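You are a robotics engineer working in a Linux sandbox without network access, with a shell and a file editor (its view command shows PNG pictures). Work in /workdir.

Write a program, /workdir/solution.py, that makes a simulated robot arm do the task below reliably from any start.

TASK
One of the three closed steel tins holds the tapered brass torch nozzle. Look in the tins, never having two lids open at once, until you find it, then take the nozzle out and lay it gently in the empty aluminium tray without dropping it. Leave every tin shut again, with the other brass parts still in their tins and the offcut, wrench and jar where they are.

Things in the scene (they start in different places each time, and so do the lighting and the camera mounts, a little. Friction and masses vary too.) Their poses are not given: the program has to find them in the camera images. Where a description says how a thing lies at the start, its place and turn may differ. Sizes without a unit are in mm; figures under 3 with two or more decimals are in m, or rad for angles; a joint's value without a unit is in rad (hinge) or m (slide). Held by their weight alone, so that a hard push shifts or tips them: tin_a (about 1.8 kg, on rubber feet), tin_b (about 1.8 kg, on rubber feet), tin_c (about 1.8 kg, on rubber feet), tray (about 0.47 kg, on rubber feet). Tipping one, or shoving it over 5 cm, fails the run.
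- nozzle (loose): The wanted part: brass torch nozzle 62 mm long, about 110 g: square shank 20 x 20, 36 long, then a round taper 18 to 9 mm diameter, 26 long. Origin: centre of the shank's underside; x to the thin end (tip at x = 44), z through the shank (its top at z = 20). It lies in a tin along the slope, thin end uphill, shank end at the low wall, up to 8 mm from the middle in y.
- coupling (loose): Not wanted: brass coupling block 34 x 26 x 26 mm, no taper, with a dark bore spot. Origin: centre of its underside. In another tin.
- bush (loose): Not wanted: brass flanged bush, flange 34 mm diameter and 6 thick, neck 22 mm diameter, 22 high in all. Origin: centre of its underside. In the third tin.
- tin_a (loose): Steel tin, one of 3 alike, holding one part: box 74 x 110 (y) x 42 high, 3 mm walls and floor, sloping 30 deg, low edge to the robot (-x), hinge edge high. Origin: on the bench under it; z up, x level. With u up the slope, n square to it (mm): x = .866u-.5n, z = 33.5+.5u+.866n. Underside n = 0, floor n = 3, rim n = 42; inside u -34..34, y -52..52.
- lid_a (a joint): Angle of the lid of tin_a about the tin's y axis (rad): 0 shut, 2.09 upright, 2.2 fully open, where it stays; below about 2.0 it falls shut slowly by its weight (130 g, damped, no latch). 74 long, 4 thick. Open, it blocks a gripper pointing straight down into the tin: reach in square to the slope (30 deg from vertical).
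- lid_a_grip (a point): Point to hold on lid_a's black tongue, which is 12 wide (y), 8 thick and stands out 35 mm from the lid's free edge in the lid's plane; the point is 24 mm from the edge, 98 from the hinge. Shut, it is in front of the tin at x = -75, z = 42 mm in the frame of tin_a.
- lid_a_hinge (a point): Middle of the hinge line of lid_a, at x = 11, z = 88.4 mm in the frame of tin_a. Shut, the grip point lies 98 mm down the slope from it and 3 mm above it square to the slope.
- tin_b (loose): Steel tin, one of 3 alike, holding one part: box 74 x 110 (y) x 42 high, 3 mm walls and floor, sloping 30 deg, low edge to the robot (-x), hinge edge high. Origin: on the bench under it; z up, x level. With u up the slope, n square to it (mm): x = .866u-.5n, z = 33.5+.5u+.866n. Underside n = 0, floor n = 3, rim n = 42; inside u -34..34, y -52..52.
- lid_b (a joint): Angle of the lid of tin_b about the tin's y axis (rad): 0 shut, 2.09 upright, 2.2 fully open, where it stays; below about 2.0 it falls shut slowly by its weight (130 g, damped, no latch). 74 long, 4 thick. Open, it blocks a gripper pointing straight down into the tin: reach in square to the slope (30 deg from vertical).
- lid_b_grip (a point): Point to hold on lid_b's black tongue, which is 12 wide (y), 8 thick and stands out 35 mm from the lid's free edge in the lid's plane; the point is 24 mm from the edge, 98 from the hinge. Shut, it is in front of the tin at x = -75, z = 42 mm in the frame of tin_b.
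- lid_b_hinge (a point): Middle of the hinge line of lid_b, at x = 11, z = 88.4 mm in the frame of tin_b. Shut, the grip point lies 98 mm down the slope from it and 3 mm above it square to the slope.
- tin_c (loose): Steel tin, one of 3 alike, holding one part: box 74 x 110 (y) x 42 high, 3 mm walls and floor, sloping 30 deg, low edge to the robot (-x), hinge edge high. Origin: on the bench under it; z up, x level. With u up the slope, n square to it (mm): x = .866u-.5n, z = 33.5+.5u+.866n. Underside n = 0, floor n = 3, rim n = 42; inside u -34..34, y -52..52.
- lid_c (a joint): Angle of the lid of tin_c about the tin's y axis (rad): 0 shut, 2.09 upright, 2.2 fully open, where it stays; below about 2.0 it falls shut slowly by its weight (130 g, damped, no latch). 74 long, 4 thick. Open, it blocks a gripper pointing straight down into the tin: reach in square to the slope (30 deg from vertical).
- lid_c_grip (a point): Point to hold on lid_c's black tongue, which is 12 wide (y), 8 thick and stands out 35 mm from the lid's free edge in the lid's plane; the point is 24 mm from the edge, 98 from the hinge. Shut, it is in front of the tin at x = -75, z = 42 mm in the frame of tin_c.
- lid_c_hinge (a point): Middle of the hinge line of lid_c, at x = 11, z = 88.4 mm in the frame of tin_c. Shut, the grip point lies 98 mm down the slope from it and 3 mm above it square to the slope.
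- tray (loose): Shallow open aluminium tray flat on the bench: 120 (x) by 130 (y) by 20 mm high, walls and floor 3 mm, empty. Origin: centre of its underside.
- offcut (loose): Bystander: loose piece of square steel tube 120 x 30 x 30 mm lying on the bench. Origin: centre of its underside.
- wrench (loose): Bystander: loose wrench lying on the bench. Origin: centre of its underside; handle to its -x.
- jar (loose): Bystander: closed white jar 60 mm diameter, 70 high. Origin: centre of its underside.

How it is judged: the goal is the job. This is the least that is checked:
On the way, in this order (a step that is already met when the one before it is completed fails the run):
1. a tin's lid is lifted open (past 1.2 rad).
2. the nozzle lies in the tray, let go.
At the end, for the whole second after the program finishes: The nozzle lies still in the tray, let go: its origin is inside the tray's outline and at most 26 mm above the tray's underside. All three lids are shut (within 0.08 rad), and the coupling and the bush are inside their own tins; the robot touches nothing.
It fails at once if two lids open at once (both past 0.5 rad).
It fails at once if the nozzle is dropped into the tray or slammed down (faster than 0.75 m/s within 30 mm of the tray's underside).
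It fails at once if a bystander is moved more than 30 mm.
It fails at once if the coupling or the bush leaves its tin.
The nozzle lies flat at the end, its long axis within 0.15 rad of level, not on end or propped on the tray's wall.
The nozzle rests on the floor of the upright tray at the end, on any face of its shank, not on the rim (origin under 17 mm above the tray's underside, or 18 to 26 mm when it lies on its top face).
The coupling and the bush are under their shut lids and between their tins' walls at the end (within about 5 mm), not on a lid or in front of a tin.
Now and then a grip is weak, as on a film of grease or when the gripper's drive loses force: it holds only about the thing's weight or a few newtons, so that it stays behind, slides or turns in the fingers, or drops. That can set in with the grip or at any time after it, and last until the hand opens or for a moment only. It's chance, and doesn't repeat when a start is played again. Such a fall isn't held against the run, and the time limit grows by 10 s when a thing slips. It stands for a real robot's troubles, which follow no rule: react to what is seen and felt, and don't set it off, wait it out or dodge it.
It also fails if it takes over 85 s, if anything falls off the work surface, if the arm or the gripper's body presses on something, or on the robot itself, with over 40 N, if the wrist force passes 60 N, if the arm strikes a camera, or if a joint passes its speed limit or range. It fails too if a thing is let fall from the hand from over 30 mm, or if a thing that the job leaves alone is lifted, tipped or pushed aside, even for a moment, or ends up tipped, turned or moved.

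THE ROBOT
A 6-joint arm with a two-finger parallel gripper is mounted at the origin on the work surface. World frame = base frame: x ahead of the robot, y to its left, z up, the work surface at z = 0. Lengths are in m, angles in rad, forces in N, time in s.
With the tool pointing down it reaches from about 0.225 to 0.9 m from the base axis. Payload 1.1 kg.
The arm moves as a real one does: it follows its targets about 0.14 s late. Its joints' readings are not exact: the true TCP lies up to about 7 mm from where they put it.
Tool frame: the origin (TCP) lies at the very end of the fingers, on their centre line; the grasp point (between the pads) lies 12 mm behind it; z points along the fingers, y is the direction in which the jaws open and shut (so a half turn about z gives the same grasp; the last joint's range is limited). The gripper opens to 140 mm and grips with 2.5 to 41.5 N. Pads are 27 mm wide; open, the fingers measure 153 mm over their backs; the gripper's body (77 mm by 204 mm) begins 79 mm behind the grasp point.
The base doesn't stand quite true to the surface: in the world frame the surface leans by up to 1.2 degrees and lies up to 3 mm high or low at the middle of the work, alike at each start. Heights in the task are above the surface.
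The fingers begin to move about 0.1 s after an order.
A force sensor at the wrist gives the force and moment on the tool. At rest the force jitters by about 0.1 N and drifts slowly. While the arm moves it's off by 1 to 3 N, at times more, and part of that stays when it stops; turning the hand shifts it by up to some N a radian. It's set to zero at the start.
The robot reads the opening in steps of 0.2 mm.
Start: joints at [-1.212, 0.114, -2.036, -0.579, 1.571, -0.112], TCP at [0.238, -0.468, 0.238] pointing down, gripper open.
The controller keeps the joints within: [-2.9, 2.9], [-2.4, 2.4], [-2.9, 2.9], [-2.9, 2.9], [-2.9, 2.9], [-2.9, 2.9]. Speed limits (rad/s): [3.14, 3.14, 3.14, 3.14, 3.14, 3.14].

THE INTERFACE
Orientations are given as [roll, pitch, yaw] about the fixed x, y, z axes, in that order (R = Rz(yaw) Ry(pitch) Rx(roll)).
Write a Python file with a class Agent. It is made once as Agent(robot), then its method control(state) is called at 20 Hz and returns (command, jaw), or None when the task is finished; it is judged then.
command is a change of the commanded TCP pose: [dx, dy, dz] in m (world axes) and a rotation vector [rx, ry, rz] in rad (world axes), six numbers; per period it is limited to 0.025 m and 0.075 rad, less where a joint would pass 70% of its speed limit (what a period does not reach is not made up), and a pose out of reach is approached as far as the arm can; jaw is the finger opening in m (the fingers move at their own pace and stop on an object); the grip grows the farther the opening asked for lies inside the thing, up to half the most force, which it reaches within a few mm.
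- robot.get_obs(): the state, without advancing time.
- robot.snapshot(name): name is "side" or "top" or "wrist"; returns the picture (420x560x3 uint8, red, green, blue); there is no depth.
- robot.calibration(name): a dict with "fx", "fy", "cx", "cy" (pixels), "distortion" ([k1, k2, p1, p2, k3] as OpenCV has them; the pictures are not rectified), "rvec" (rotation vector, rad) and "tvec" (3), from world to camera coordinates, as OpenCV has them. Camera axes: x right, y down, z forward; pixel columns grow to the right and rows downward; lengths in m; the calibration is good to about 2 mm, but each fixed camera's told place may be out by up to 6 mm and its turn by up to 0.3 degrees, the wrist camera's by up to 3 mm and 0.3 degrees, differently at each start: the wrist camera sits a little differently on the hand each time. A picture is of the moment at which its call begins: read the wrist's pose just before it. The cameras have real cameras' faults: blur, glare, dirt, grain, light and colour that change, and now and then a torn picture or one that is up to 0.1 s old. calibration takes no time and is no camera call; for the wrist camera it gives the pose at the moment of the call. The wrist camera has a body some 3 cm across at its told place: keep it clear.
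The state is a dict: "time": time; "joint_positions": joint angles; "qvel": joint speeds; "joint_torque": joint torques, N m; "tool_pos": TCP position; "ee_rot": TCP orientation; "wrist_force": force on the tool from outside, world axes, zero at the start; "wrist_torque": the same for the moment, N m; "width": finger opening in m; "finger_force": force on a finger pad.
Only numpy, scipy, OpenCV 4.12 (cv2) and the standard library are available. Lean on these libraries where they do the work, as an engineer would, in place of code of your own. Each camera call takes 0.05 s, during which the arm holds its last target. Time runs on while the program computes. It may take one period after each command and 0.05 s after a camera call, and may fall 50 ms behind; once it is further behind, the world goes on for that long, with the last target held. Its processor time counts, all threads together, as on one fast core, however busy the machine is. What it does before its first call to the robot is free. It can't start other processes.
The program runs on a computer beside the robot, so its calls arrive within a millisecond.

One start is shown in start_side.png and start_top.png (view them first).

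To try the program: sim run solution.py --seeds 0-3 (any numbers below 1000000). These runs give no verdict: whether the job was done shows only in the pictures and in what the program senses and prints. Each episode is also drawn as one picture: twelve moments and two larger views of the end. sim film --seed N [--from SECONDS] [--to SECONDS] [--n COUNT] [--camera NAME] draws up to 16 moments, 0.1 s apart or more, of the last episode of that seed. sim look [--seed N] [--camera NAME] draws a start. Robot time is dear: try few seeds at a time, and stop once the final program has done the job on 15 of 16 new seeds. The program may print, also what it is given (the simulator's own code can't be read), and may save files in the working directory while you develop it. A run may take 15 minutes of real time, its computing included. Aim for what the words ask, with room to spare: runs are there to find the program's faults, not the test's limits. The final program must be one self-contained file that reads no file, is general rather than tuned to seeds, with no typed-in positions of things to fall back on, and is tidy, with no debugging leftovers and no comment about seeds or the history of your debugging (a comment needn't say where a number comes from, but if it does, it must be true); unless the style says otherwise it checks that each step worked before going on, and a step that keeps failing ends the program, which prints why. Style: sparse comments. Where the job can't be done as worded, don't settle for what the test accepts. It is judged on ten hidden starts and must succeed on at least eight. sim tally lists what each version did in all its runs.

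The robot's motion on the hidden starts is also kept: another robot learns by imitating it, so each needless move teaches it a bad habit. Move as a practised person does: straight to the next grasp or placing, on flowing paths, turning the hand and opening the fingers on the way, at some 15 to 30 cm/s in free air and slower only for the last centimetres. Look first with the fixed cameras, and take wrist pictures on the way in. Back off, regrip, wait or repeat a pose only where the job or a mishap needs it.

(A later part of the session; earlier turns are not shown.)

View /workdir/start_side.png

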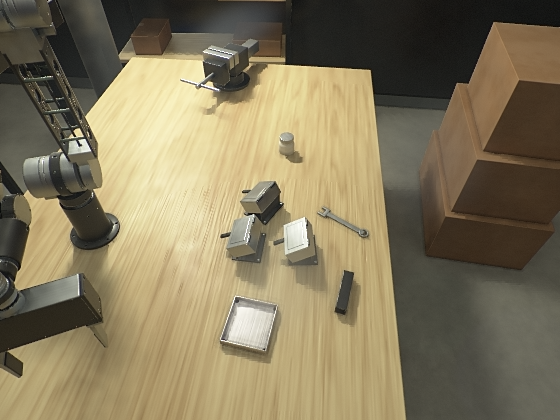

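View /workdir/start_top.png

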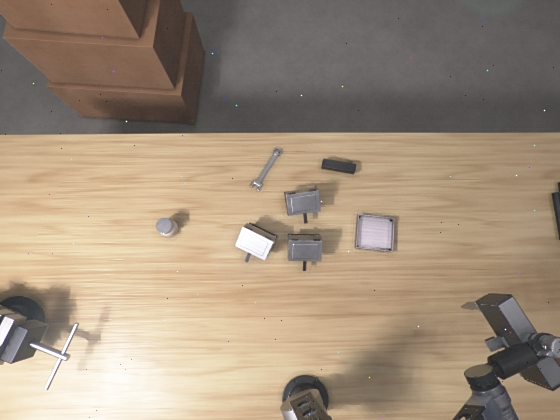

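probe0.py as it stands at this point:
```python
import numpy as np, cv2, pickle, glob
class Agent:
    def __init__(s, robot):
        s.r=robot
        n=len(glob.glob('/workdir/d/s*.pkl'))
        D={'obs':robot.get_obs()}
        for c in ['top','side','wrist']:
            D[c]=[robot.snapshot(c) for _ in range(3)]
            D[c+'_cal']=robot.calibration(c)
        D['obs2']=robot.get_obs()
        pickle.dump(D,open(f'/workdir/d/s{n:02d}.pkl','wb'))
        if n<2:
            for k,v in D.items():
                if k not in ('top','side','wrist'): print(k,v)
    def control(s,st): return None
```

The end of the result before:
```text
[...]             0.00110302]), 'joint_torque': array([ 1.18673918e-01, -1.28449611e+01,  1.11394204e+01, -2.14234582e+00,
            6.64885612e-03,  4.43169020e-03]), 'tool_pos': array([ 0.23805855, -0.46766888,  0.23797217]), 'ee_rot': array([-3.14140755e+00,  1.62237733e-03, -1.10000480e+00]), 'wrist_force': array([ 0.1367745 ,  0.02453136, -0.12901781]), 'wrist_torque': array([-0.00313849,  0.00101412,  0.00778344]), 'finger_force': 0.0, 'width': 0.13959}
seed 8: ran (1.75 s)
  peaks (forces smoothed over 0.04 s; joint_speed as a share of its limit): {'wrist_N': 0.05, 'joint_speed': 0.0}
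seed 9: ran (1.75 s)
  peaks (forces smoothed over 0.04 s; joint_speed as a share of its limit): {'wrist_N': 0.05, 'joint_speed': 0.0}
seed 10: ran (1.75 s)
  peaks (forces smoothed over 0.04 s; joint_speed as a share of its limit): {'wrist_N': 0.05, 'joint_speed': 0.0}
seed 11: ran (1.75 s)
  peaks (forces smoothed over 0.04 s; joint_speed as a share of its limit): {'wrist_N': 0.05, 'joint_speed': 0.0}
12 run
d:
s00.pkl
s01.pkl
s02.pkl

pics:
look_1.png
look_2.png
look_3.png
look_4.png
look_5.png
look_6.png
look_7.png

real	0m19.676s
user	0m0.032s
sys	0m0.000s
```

```bash
cd /workdir; rm d/*; cat > probe0.py <<'E'
import numpy as np, cv2, pickle
class Agent:
    def __init__(s, robot):
        D={'obs':robot.get_obs()}
        for c in ['top','side','wrist']:
            D[c]=[robot.snapshot(c) for _ in range(3 if c!='wrist' else 1)]
            D[c+'_cal']=robot.calibration(c)
        n='%06d'%(abs(D['top_cal']['tvec'][0])*1e7%1e6)
        pickle.dump(D,open(f'/workdir/d/s{n}.pkl','wb'))
        print('ID',n)
    def control(s,st): return None
E
sim run probe0.py --seeds 0-23 > out.txt; python3 - <<'E'
import re,os
t=open('/workdir/out.txt').read()
for s,i in re.findall(r'seed (\d+):.*?ID (\d+)',t,re.S): os.rename(f'/workdir/d/s{i}.pkl',f'/workdir/d/start{int(s):02d}.pkl')
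E
ls d; python3 - <<'E'
import pickle,cv2,numpy as np
from scipy.spatial.transform import Rotation as Ro
for c in ['top','side']:
  for part in range(2):
    ims=[]
    for s in range(12*part,12*part+12):
        D=pickle.load(open(f'/workdir/d/start{s:02d}.pkl','rb'))
        im=D[c][0][...,::-1]
        im=im[100:320,130:450] if c=='top' else im[130:380,140:420]
        im=cv2.resize(im,None,fx=1.5,fy=1.5,interpolation=cv2.INTER_CUBIC)
        cv2.putText(im,str(s),(5,20),0,.7,(0,0,255),2)
        ims.append(im)
    cv2.imwrite(f'/workdir/pics/m_{c}{part}.png',np.vstack([np.hstack(ims[i:i+4]) for i in (0,4,8)]))
for c in ['top','side','wrist']:
    k=D[c+'_cal'];R=Ro.from_rotvec(k['rvec']).as_matrix();p=-R.T@k['tvec'];print(c,p)
Rt=Ro.from_euler('xyz',D['obs']['ee_rot']).as_matrix()
print(Rt.T@(p-D['obs']['tool_pos']));print(Rt.T@R.T)
E
```

```text
start00.pkl
start01.pkl
start02.pkl
start03.pkl
start04.pkl
start05.pkl
start06.pkl
start07.pkl
start08.pkl
start09.pkl
start10.pkl
start11.pkl
start12.pkl
start13.pkl
start14.pkl
start15.pkl
start16.pkl
start17.pkl
start18.pkl
start19.pkl
start20.pkl
start21.pkl
start22.pkl
start23.pkl
top [0.37884352 0.0598142  1.1947928 ]
side [ 0.69274463 -0.68624913  0.94439509]
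wrist [ 0.28481696 -0.52430059  0.41066865]
[ 0.07140684 -0.01601592 -0.17282372]
[[ 1.41896568e-03 -9.69216119e-01 -2.46207435e-01]
 [ 9.99998845e-01  1.50942472e-03 -1.78689717e-04]
 [ 5.44820544e-04 -2.46206897e-01  9.69217141e-01]]
```

View /workdir/pics/m_top0.png

View /workdir/pics/m_top1.png

View /workdir/pics/m_side0.png

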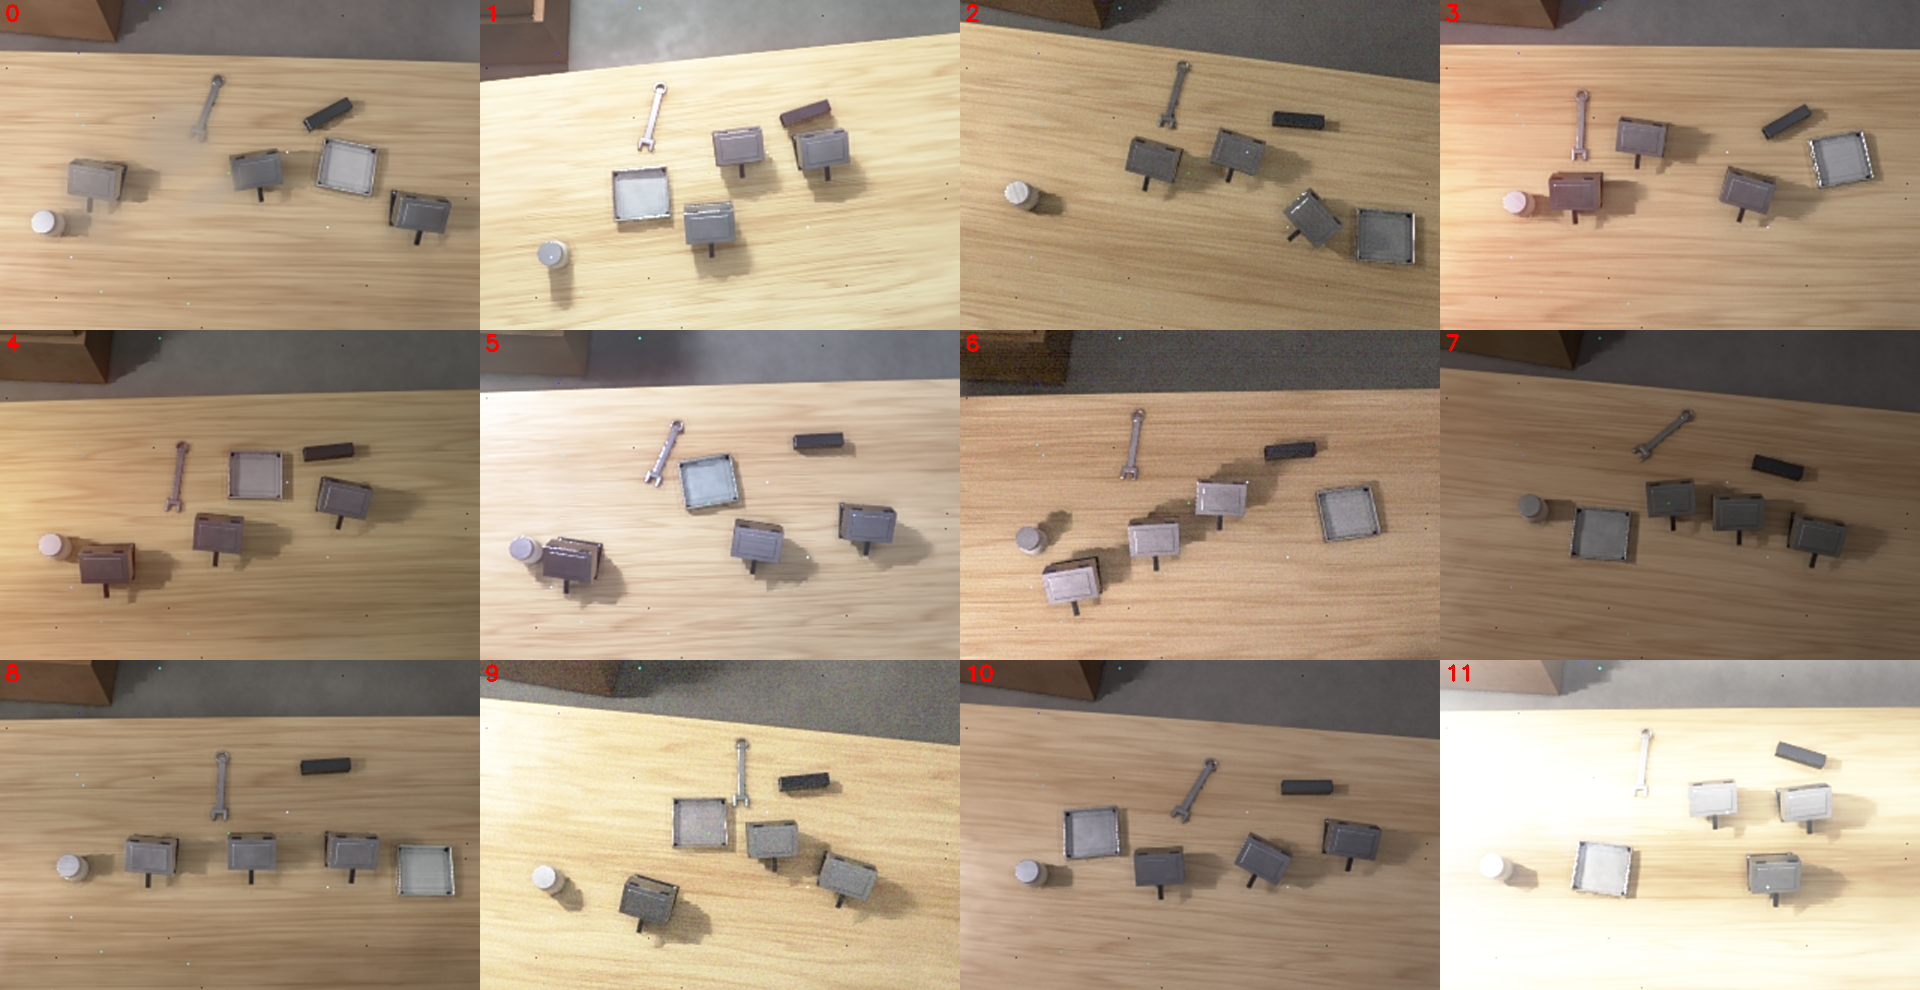

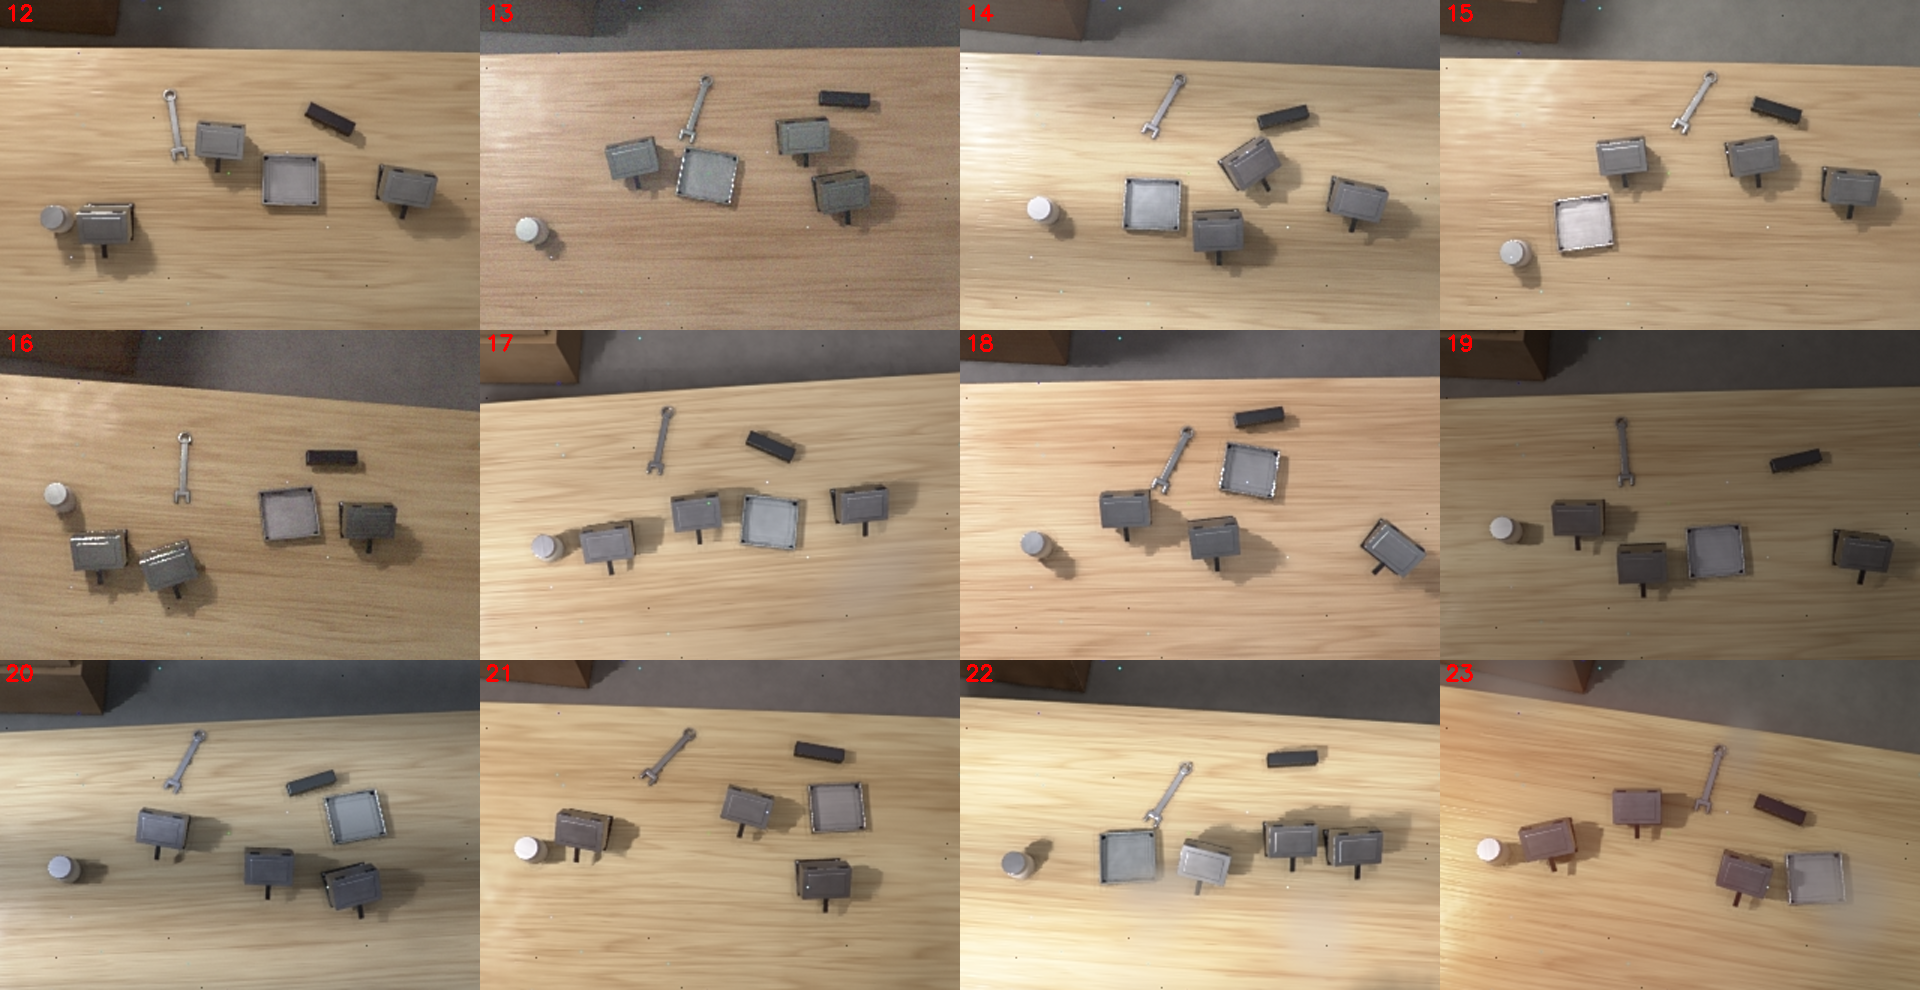

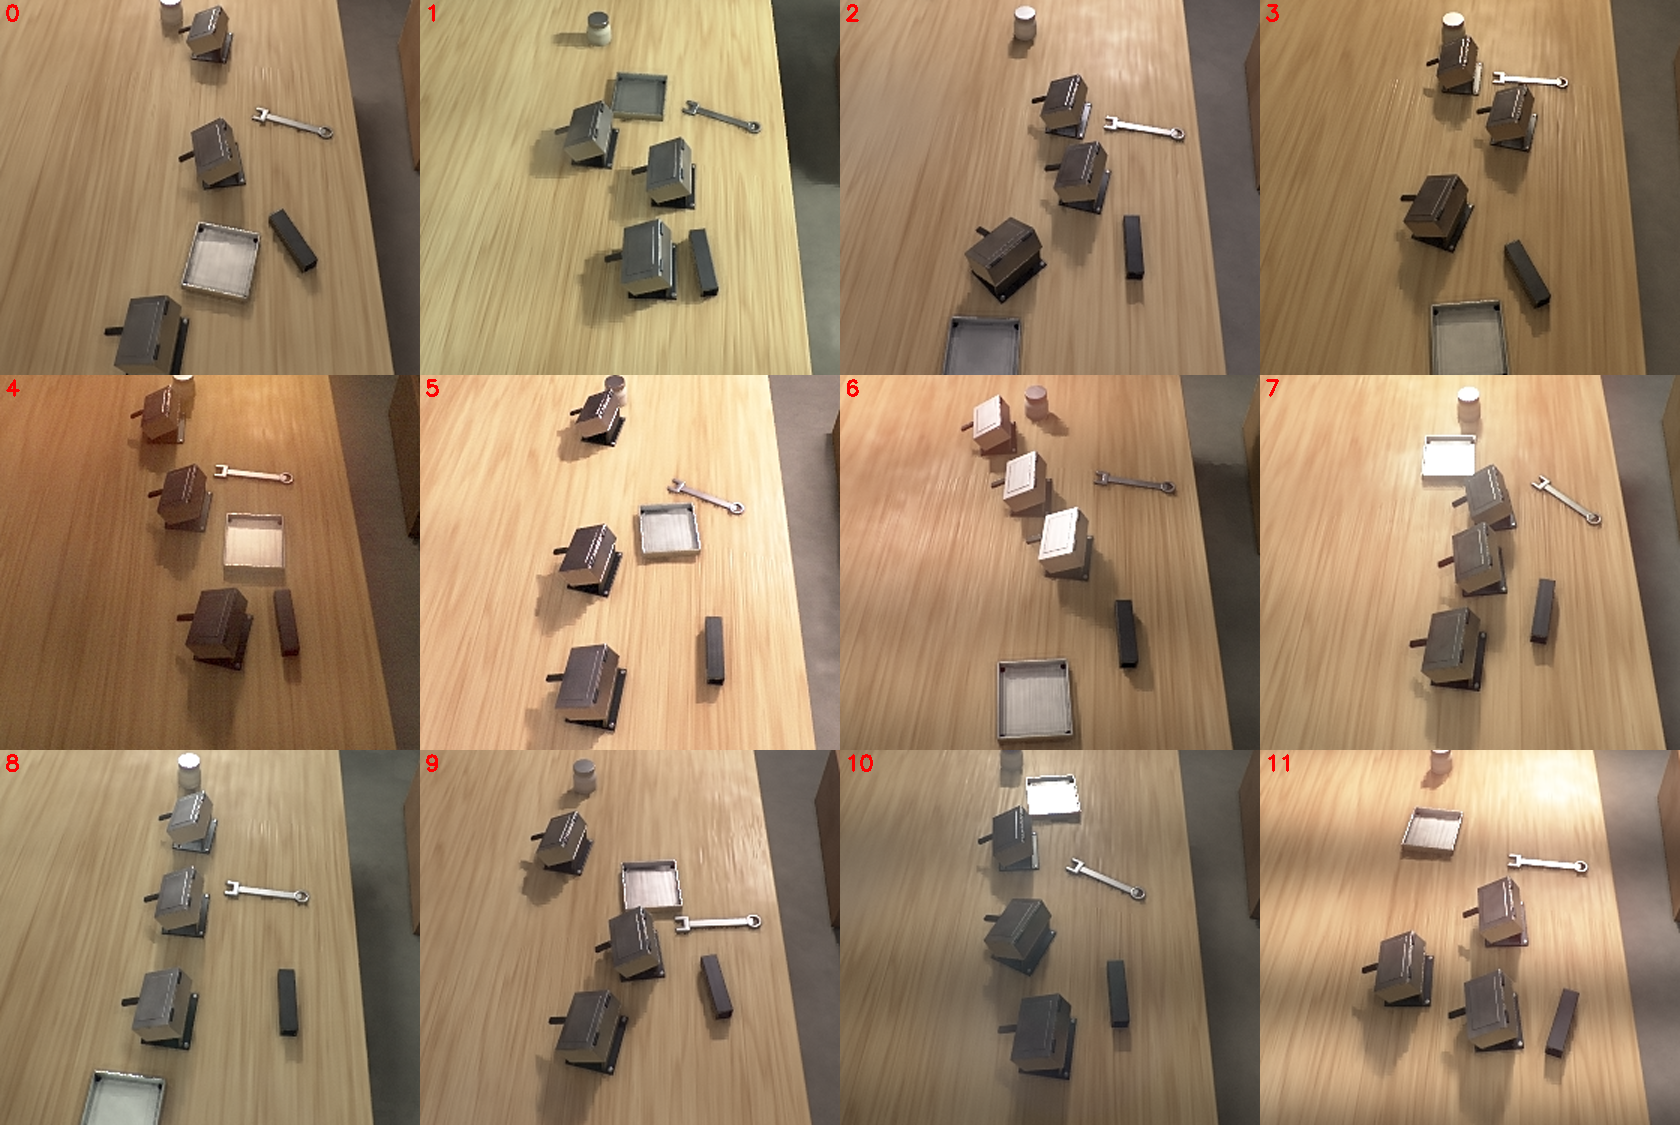

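```bash
cd /workdir; python3 - <<'E'
import pickle,cv2,numpy as np
ims=[]
for s in range(12):
    D=pickle.load(open(f'/workdir/d/start{s:02d}.pkl','rb'))
    im=D['wrist'][0][...,::-1][200:].copy()
    cv2.putText(im,str(s),(5,20),0,.7,(0,0,255),2)
    ims.append(im)
cv2.imwrite('pics/a.png',np.vstack([np.hstack(ims[i:i+3]) for i in (0,3,6,9)]))
D=pickle.load(open(f'/workdir/d/start08.pkl','rb'))
a=cv2.resize(D['side'][0][200:420,0:200,::-1],None,fx=4,fy=4,interpolation=cv2.INTER_CUBIC)
b=cv2.resize(D['top'][0][200:420,360:560,::-1],None,fx=4,fy=4,interpolation=cv2.INTER_CUBIC)
cv2.imwrite('pics/b.png',np.hstack([a,b]))
E
```

View /workdir/pics/a.png

View /workdir/pics/b.png

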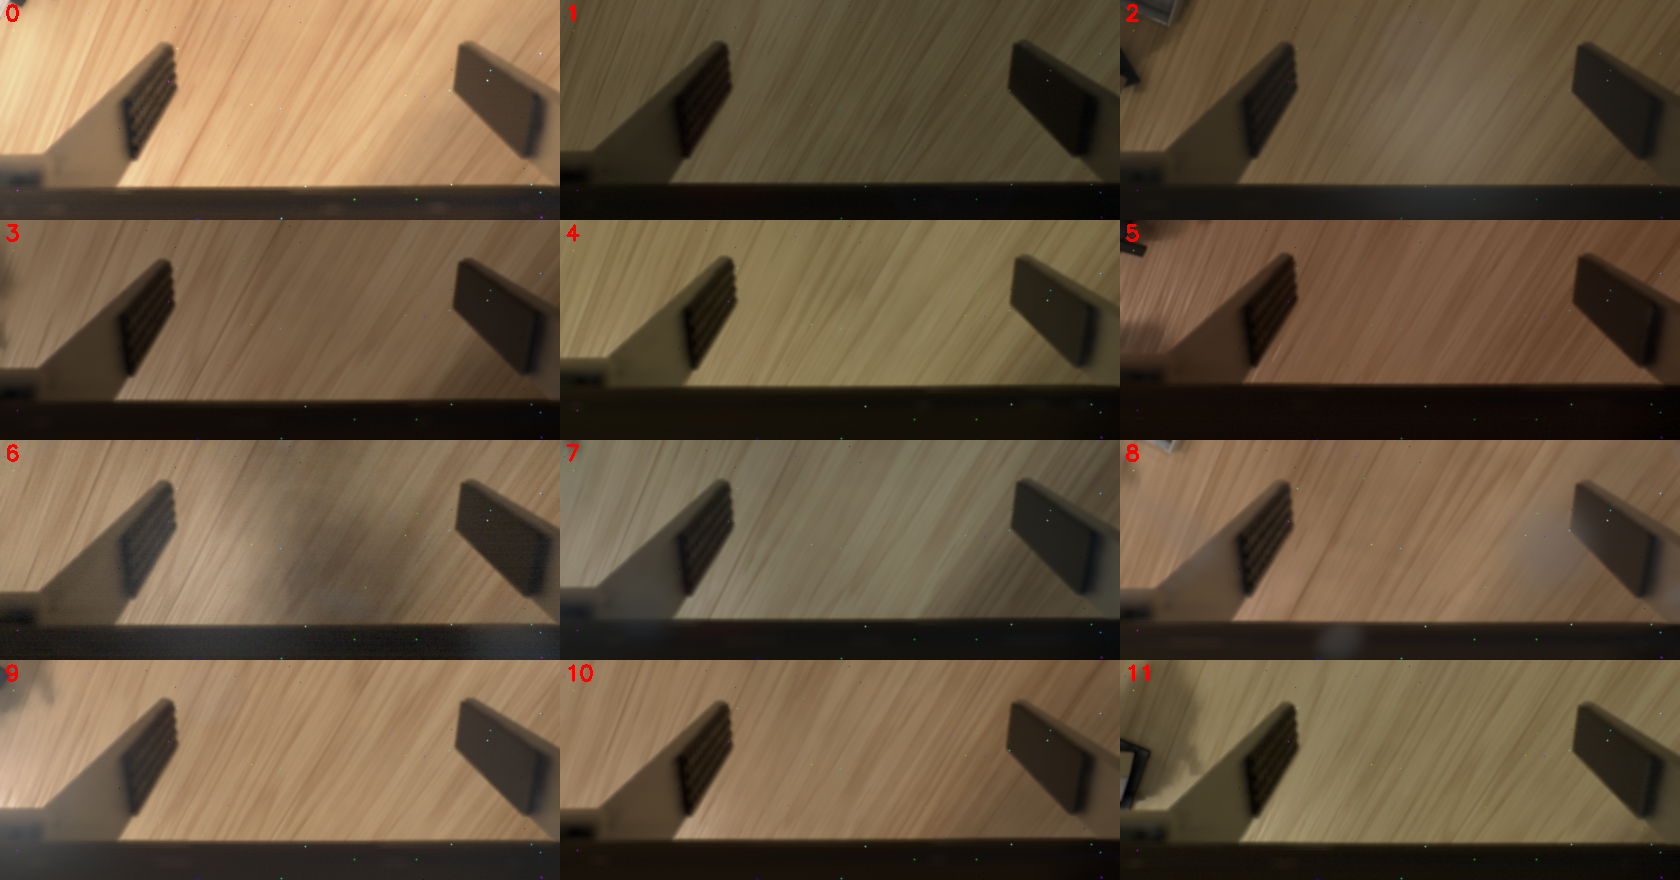

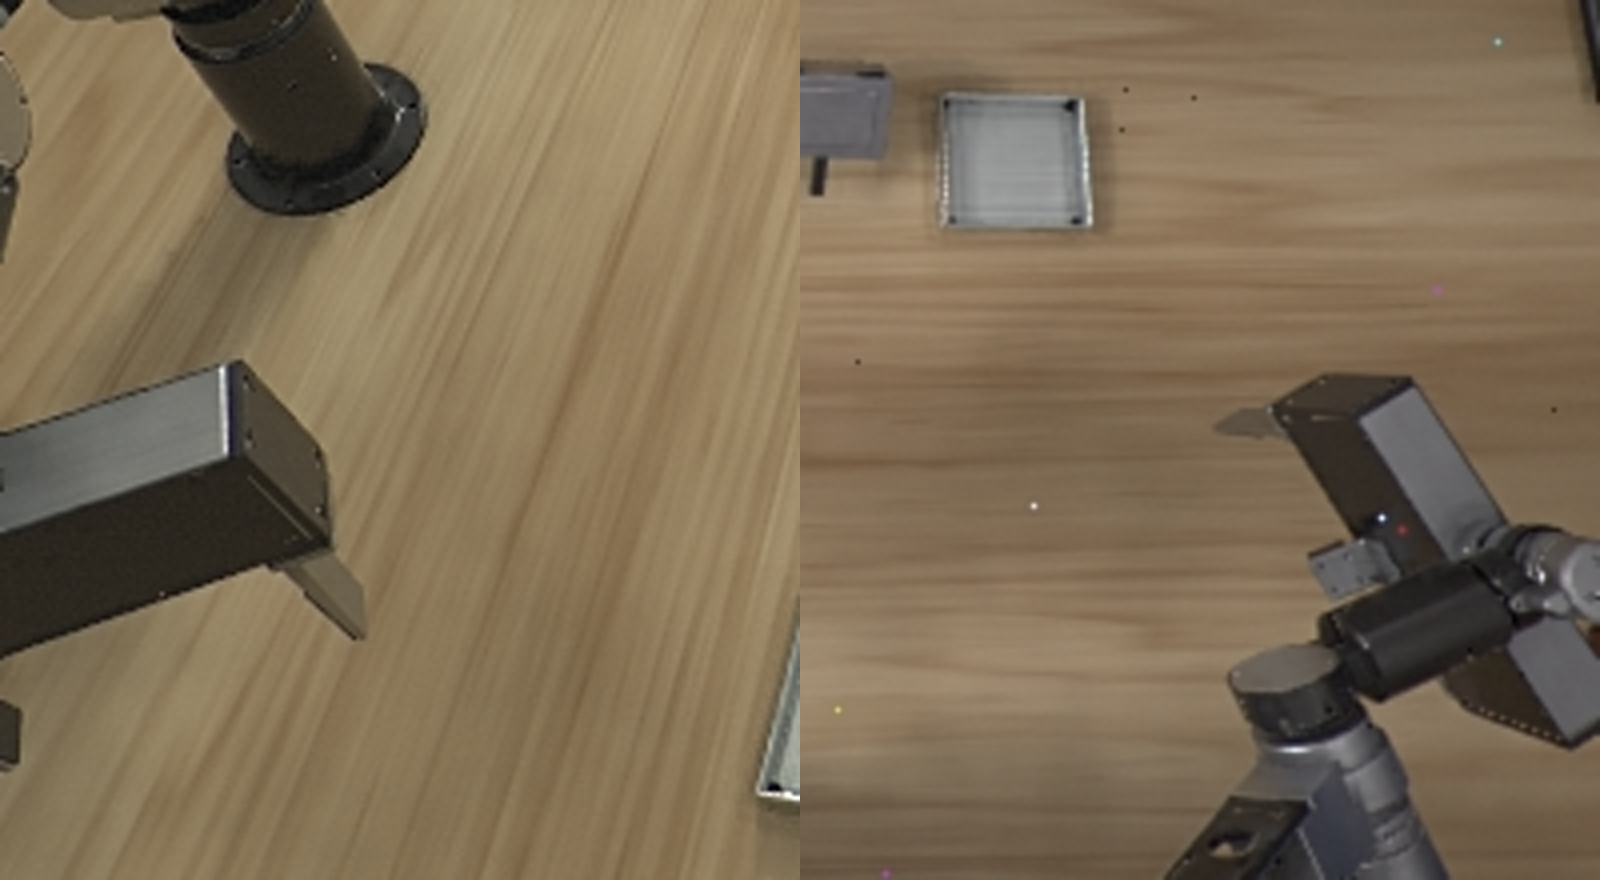

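```bash
cd /workdir; cat > vis0.py <<'E'
import numpy as np, cv2
from scipy.spatial.transform import Rotation as Rot
cv2.setNumThreads(1)
C30,S30=np.cos(np.pi/6),.5
def slope(u,y,n): return np.array([C30*u-S30*n,y,33.5+S30*u+C30*n])/1000
def rz(a):
    c,s=np.cos(a),np.sin(a); return np.array([[c,-s,0],[s,c,0],[0,0,1.]])
class View:
    def __init__(s,img,cal):
        s.img=img; s.cal=cal
        s.R=Rot.from_rotvec(cal['rvec']).as_matrix(); s.t=np.array(cal['tvec'],float)
        s.log=np.log(img.astype(np.float32)+12)
    def project(s,P):
        k=s.cal;q=P@s.R.T+s.t
        x,y=q[...,0]/q[...,2],q[...,1]/q[...,2]
        k1,k2,p1,p2,k3=k['distortion'];r=np.minimum(x*x+y*y,1.5)
        g=1+r*(k1+r*(k2+r*k3))
        return np.stack([k['fx']*(x*g+2*p1*x*y+p2*(r+2*x*x))+k['cx'],k['fy']*(y*g+p1*(r+2*y*y)+2*p2*x*y)+k['cy']],-1)
    def sample(s,px):
        return cv2.remap(s.log,px.astype(np.float32),None,cv2.INTER_LINEAR,borderMode=cv2.BORDER_REPLICATE)
STEP=.003
XS=np.arange(.22,.9,STEP);YS=np.arange(-.6,.6,STEP)
def layer(v,z):
    G=np.stack(np.meshgrid(XS,YS,[z],indexing='ij'),-1)[:,:,0]
    L=v.sample(v.project(G))
    return L
def shifted(A,p):
    return np.roll(A,(-int(round(p[0]/STEP)),-int(round(p[1]/STEP))),(0,1))
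def feats(L):
    g=L.mean(2);c=(L[...,0]-L[...,2])*1.5
    out=[]
    for a in (g,c):
        a=cv2.GaussianBlur(a,(0,0),.7)
        out.append((cv2.Sobel(a,cv2.CV_32F,0,1)/8,cv2.Sobel(a,cv2.CV_32F,1,0)/8))
    (a,b),(c,d)=out
    return g,a*a+c*c,a*b+c*d,b*b+d*d
def resp(F,ang):
    c,s=np.float32(np.cos(ang)),np.float32(np.sin(ang))
    e=np.sqrt(np.maximum(F[1]*c*c+2*c*s*F[2]+F[3]*s*s,0))
    return e/(e+np.float32(.06))
def detect(v):
    zs=[.02,.045,.057,.072,.087]
    F=[feats(layer(v,z)) for z in zs]
    best=np.full(F[0][0].shape,-9,np.float32);arg=np.zeros_like(best)
    for yaw in np.arange(-1.2,1.21,.1):
        R=rz(yaw);S=0
        e=resp(F[2],yaw)
        S=sum(shifted(e,R@slope(-37,y,46)) for y in (-48,-33,-18,18,33,48))
        e=resp(F[4],yaw)
        S=S+sum(shifted(e,R@slope(37,y,46)) for y in (-45,-15,15,45))
        for k,u in ((2,-28),(3,0),(4,28)):
            e=resp(F[k],yaw+np.pi/2)
            S=S+sum(shifted(e,R@slope(u,y,46)) for y in (-55,55))
        g=F[1][0];T=0
        for u in (-48,-57,-66):
            T=T+np.clip(np.minimum(shifted(g,R@slope(u,-12,47)),shifted(g,R@slope(u,12,47)))-shifted(g,R@slope(u,0,47)),-.1,.5)
        S=S/16+T/3
        m=S>best;best[m]=S[m];arg[m]=yaw
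    def peaks(best,arg,n,r):
        out=[]
        for _ in range(n):
            i,j=np.unravel_index(best.argmax(),best.shape)
            out.append((XS[i],YS[j],arg[i,j],best[i,j]))
            cv2.circle(best,(int(j),int(i)),int(r/STEP),-9,-1)
        return np.array(out)
    tins=peaks(best,arg,4,.09)
    best[:]=-9
    for yaw in np.arange(-1.57,1.57,.1):
        R=rz(yaw);ex,ey=resp(F[0],yaw),resp(F[0],yaw+np.pi/2)
        sides=[sum(shifted(ex,R@[s*.06,t,0]) for t in np.linspace(-.055,.055,6))/6 for s in (-1,1)]+[sum(shifted(ey,R@[t,s*.065,0]) for t in np.linspace(-.05,.05,6))/6 for s in (-1,1)]
        S=(sum(sides)+2*np.min(sides,0))/6
        m=S>best;best[m]=S[m];arg[m]=yaw
    for t in tins[:3]: cv2.circle(best,(int((t[1]-YS[0])/STEP),int((t[0]-XS[0])/STEP)),int(.1/STEP),-9,-1)
    return tins,peaks(best,arg,2,.05)
if __name__=='__main__':
    import pickle,time
    np.set_printoptions(precision=3,suppress=True,linewidth=200)
    for s in range(24):
        D=pickle.load(open(f'd/start{s:02d}.pkl','rb'))
        t=time.process_time();a,b=detect(View(D['top'][0],D['top_cal']))
        print(s,'%.2f'%(time.process_time()-t),*a[:3],a[3,3].round(2),'|',b[0],b[1,3].round(2))
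E
python3 vis0.py
```

```text
0 0.19 [ 0.538 -0.36  -0.1    1.156] [0.628 0.021 0.2   1.144] [ 0.613 -0.303 -0.1    0.853] 0.79 | [ 0.637 -0.201 -0.17   0.677] 0.43
1 0.18 [0.679 0.    0.    1.138] [0.508 0.087 0.    1.122] [ 0.652 -0.189  0.1    1.109] 0.78 | [0.586 0.234 0.03  0.696] 0.41
2 0.19 [ 0.637  0.186 -0.2    1.196] [ 0.682  0.    -0.2    1.183] [ 0.55  -0.192 -0.7    1.178] 0.93 | [ 0.523 -0.36   0.03   0.702] 0.41
3 0.17 [ 0.685  0.138 -0.2    1.195] [ 0.562 -0.111 -0.3    1.158] [0.553 0.291 0.    1.149] 0.85 | [ 0.634 -0.342  0.13   0.697] 0.44
4 0.16 [ 0.568  0.096 -0.1    1.184] [ 0.643 -0.195 -0.2    1.183] [0.505 0.354 0.    1.169] 0.9 | [ 0.703  0.006 -0.07   0.681] 0.44
5 0.18 [ 0.52  -0.039 -0.2    1.121] [ 0.553 -0.294 -0.1    1.086] [ 0.493  0.396 -0.1    1.043] 0.78 | [0.661 0.069 0.13  0.726] 0.37
6 0.17 [0.463 0.336 0.2   1.221] [0.559 0.153 0.1   1.216] [ 0.649 -0.003 -0.1    1.209] 0.91 | [ 0.601 -0.3    0.13   0.679] 0.46
7 0.15 [0.637 0.099 0.2   1.205] [ 0.586 -0.246 -0.1    1.187] [ 0.622 -0.057  0.2    1.173] 0.84 | [0.529 0.249 0.03  0.723] 0.42
8 0.15 [0.574 0.033 0.    1.188] [ 0.568  0.261 -0.1    1.184] [ 0.574 -0.204 -0.1    1.17 ] 0.77 | [ 0.517 -0.384  0.03   0.678] 0.4
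9 0.17 [ 0.469  0.21  -0.2    1.156] [ 0.568 -0.228 -0.2    1.141] [ 0.637 -0.051  0.2    1.117] 0.84 | [0.655 0.12  0.13  0.699] 0.43
10 0.15 [ 0.577 -0.072 -0.4    1.21 ] [ 0.64  -0.27  -0.1    1.194] [0.541 0.171 0.2   1.192] 0.84 | [0.601 0.339 0.13  0.73 ] 0.38
11 0.14 [ 0.499 -0.141  0.     0.972] [0.679 0.    0.1   0.898] [ 0.667 -0.219  0.1    0.88 ] 0.77 | [ 0.505  0.258 -0.07   0.611] 0.34
12 0.13 [0.484 0.372 0.    1.148] [ 0.685  0.114 -0.1    1.142] [ 0.577 -0.312 -0.2    1.117] 0.81 | [ 0.586 -0.048  0.03   0.724] 0.44
13 0.14 [ 0.7   -0.126  0.1    1.056] [ 0.559 -0.207  0.2    1.044] [0.655 0.276 0.2   1.015] 0.9 | [ 0.601  0.102 -0.17   0.708] 0.38
14 0.15 [ 0.664 -0.033  0.6    1.088] [ 0.589 -0.285 -0.2    1.057] [0.505 0.036 0.1   1.015] 0.76 | [0.553 0.186 0.03  0.736] 0.4
15 0.16 [ 0.613 -0.342 -0.1    1.134] [ 0.682 -0.114  0.2    1.1  ] [0.673 0.195 0.2   0.946] 0.86 | [0.505 0.279 0.13  0.737] 0.42
16 0.15 [ 0.616 -0.219  0.1    1.135] [0.472 0.219 0.4   1.125] [0.496 0.378 0.1   1.011] 0.95 | [ 0.61  -0.045  0.13   0.715] 0.48
17 0.16 [0.541 0.324 0.1   1.199] [0.598 0.114 0.    1.196] [ 0.589 -0.27   0.     1.181] 0.81 | [ 0.553 -0.054 -0.17   0.7  ] 0.42
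18 0.16 [ 0.496 -0.39  -0.7    1.219] [0.529 0.027 0.1   1.203] [0.601 0.225 0.    1.201] 0.84 | [ 0.682 -0.066 -0.17   0.74 ] 0.47
19 0.16 [0.499 0.141 0.    1.178] [0.61  0.288 0.    1.16 ] [ 0.517 -0.363 -0.1    1.155] 0.84 | [ 0.517 -0.027  0.03   0.703] 0.37
20 0.15 [ 0.544 -0.015 -0.1    1.193] [ 0.646  0.228 -0.2    1.189] [ 0.49  -0.204  0.2    1.147] 0.89 | [ 0.652 -0.24   0.13   0.693] 0.35
21 0.15 [ 0.679 -0.015 -0.2    1.2  ] [ 0.61   0.369 -0.2    1.178] [ 0.511 -0.192  0.1    1.161] 0.85 | [ 0.679 -0.237  0.03   0.685] 0.44
22 0.14 [ 0.604 -0.144  0.1    1.195] [ 0.595 -0.294  0.1    1.183] [ 0.538  0.042 -0.2    0.959] 0.9 | [0.532 0.225 0.13  0.658] 0.37
23 0.14 [0.682 0.183 0.2   1.208] [ 0.562 -0.081 -0.1    1.148] [0.574 0.369 0.3   1.126] 0.84 | [ 0.571 -0.252  0.13   0.581] 0.41
```

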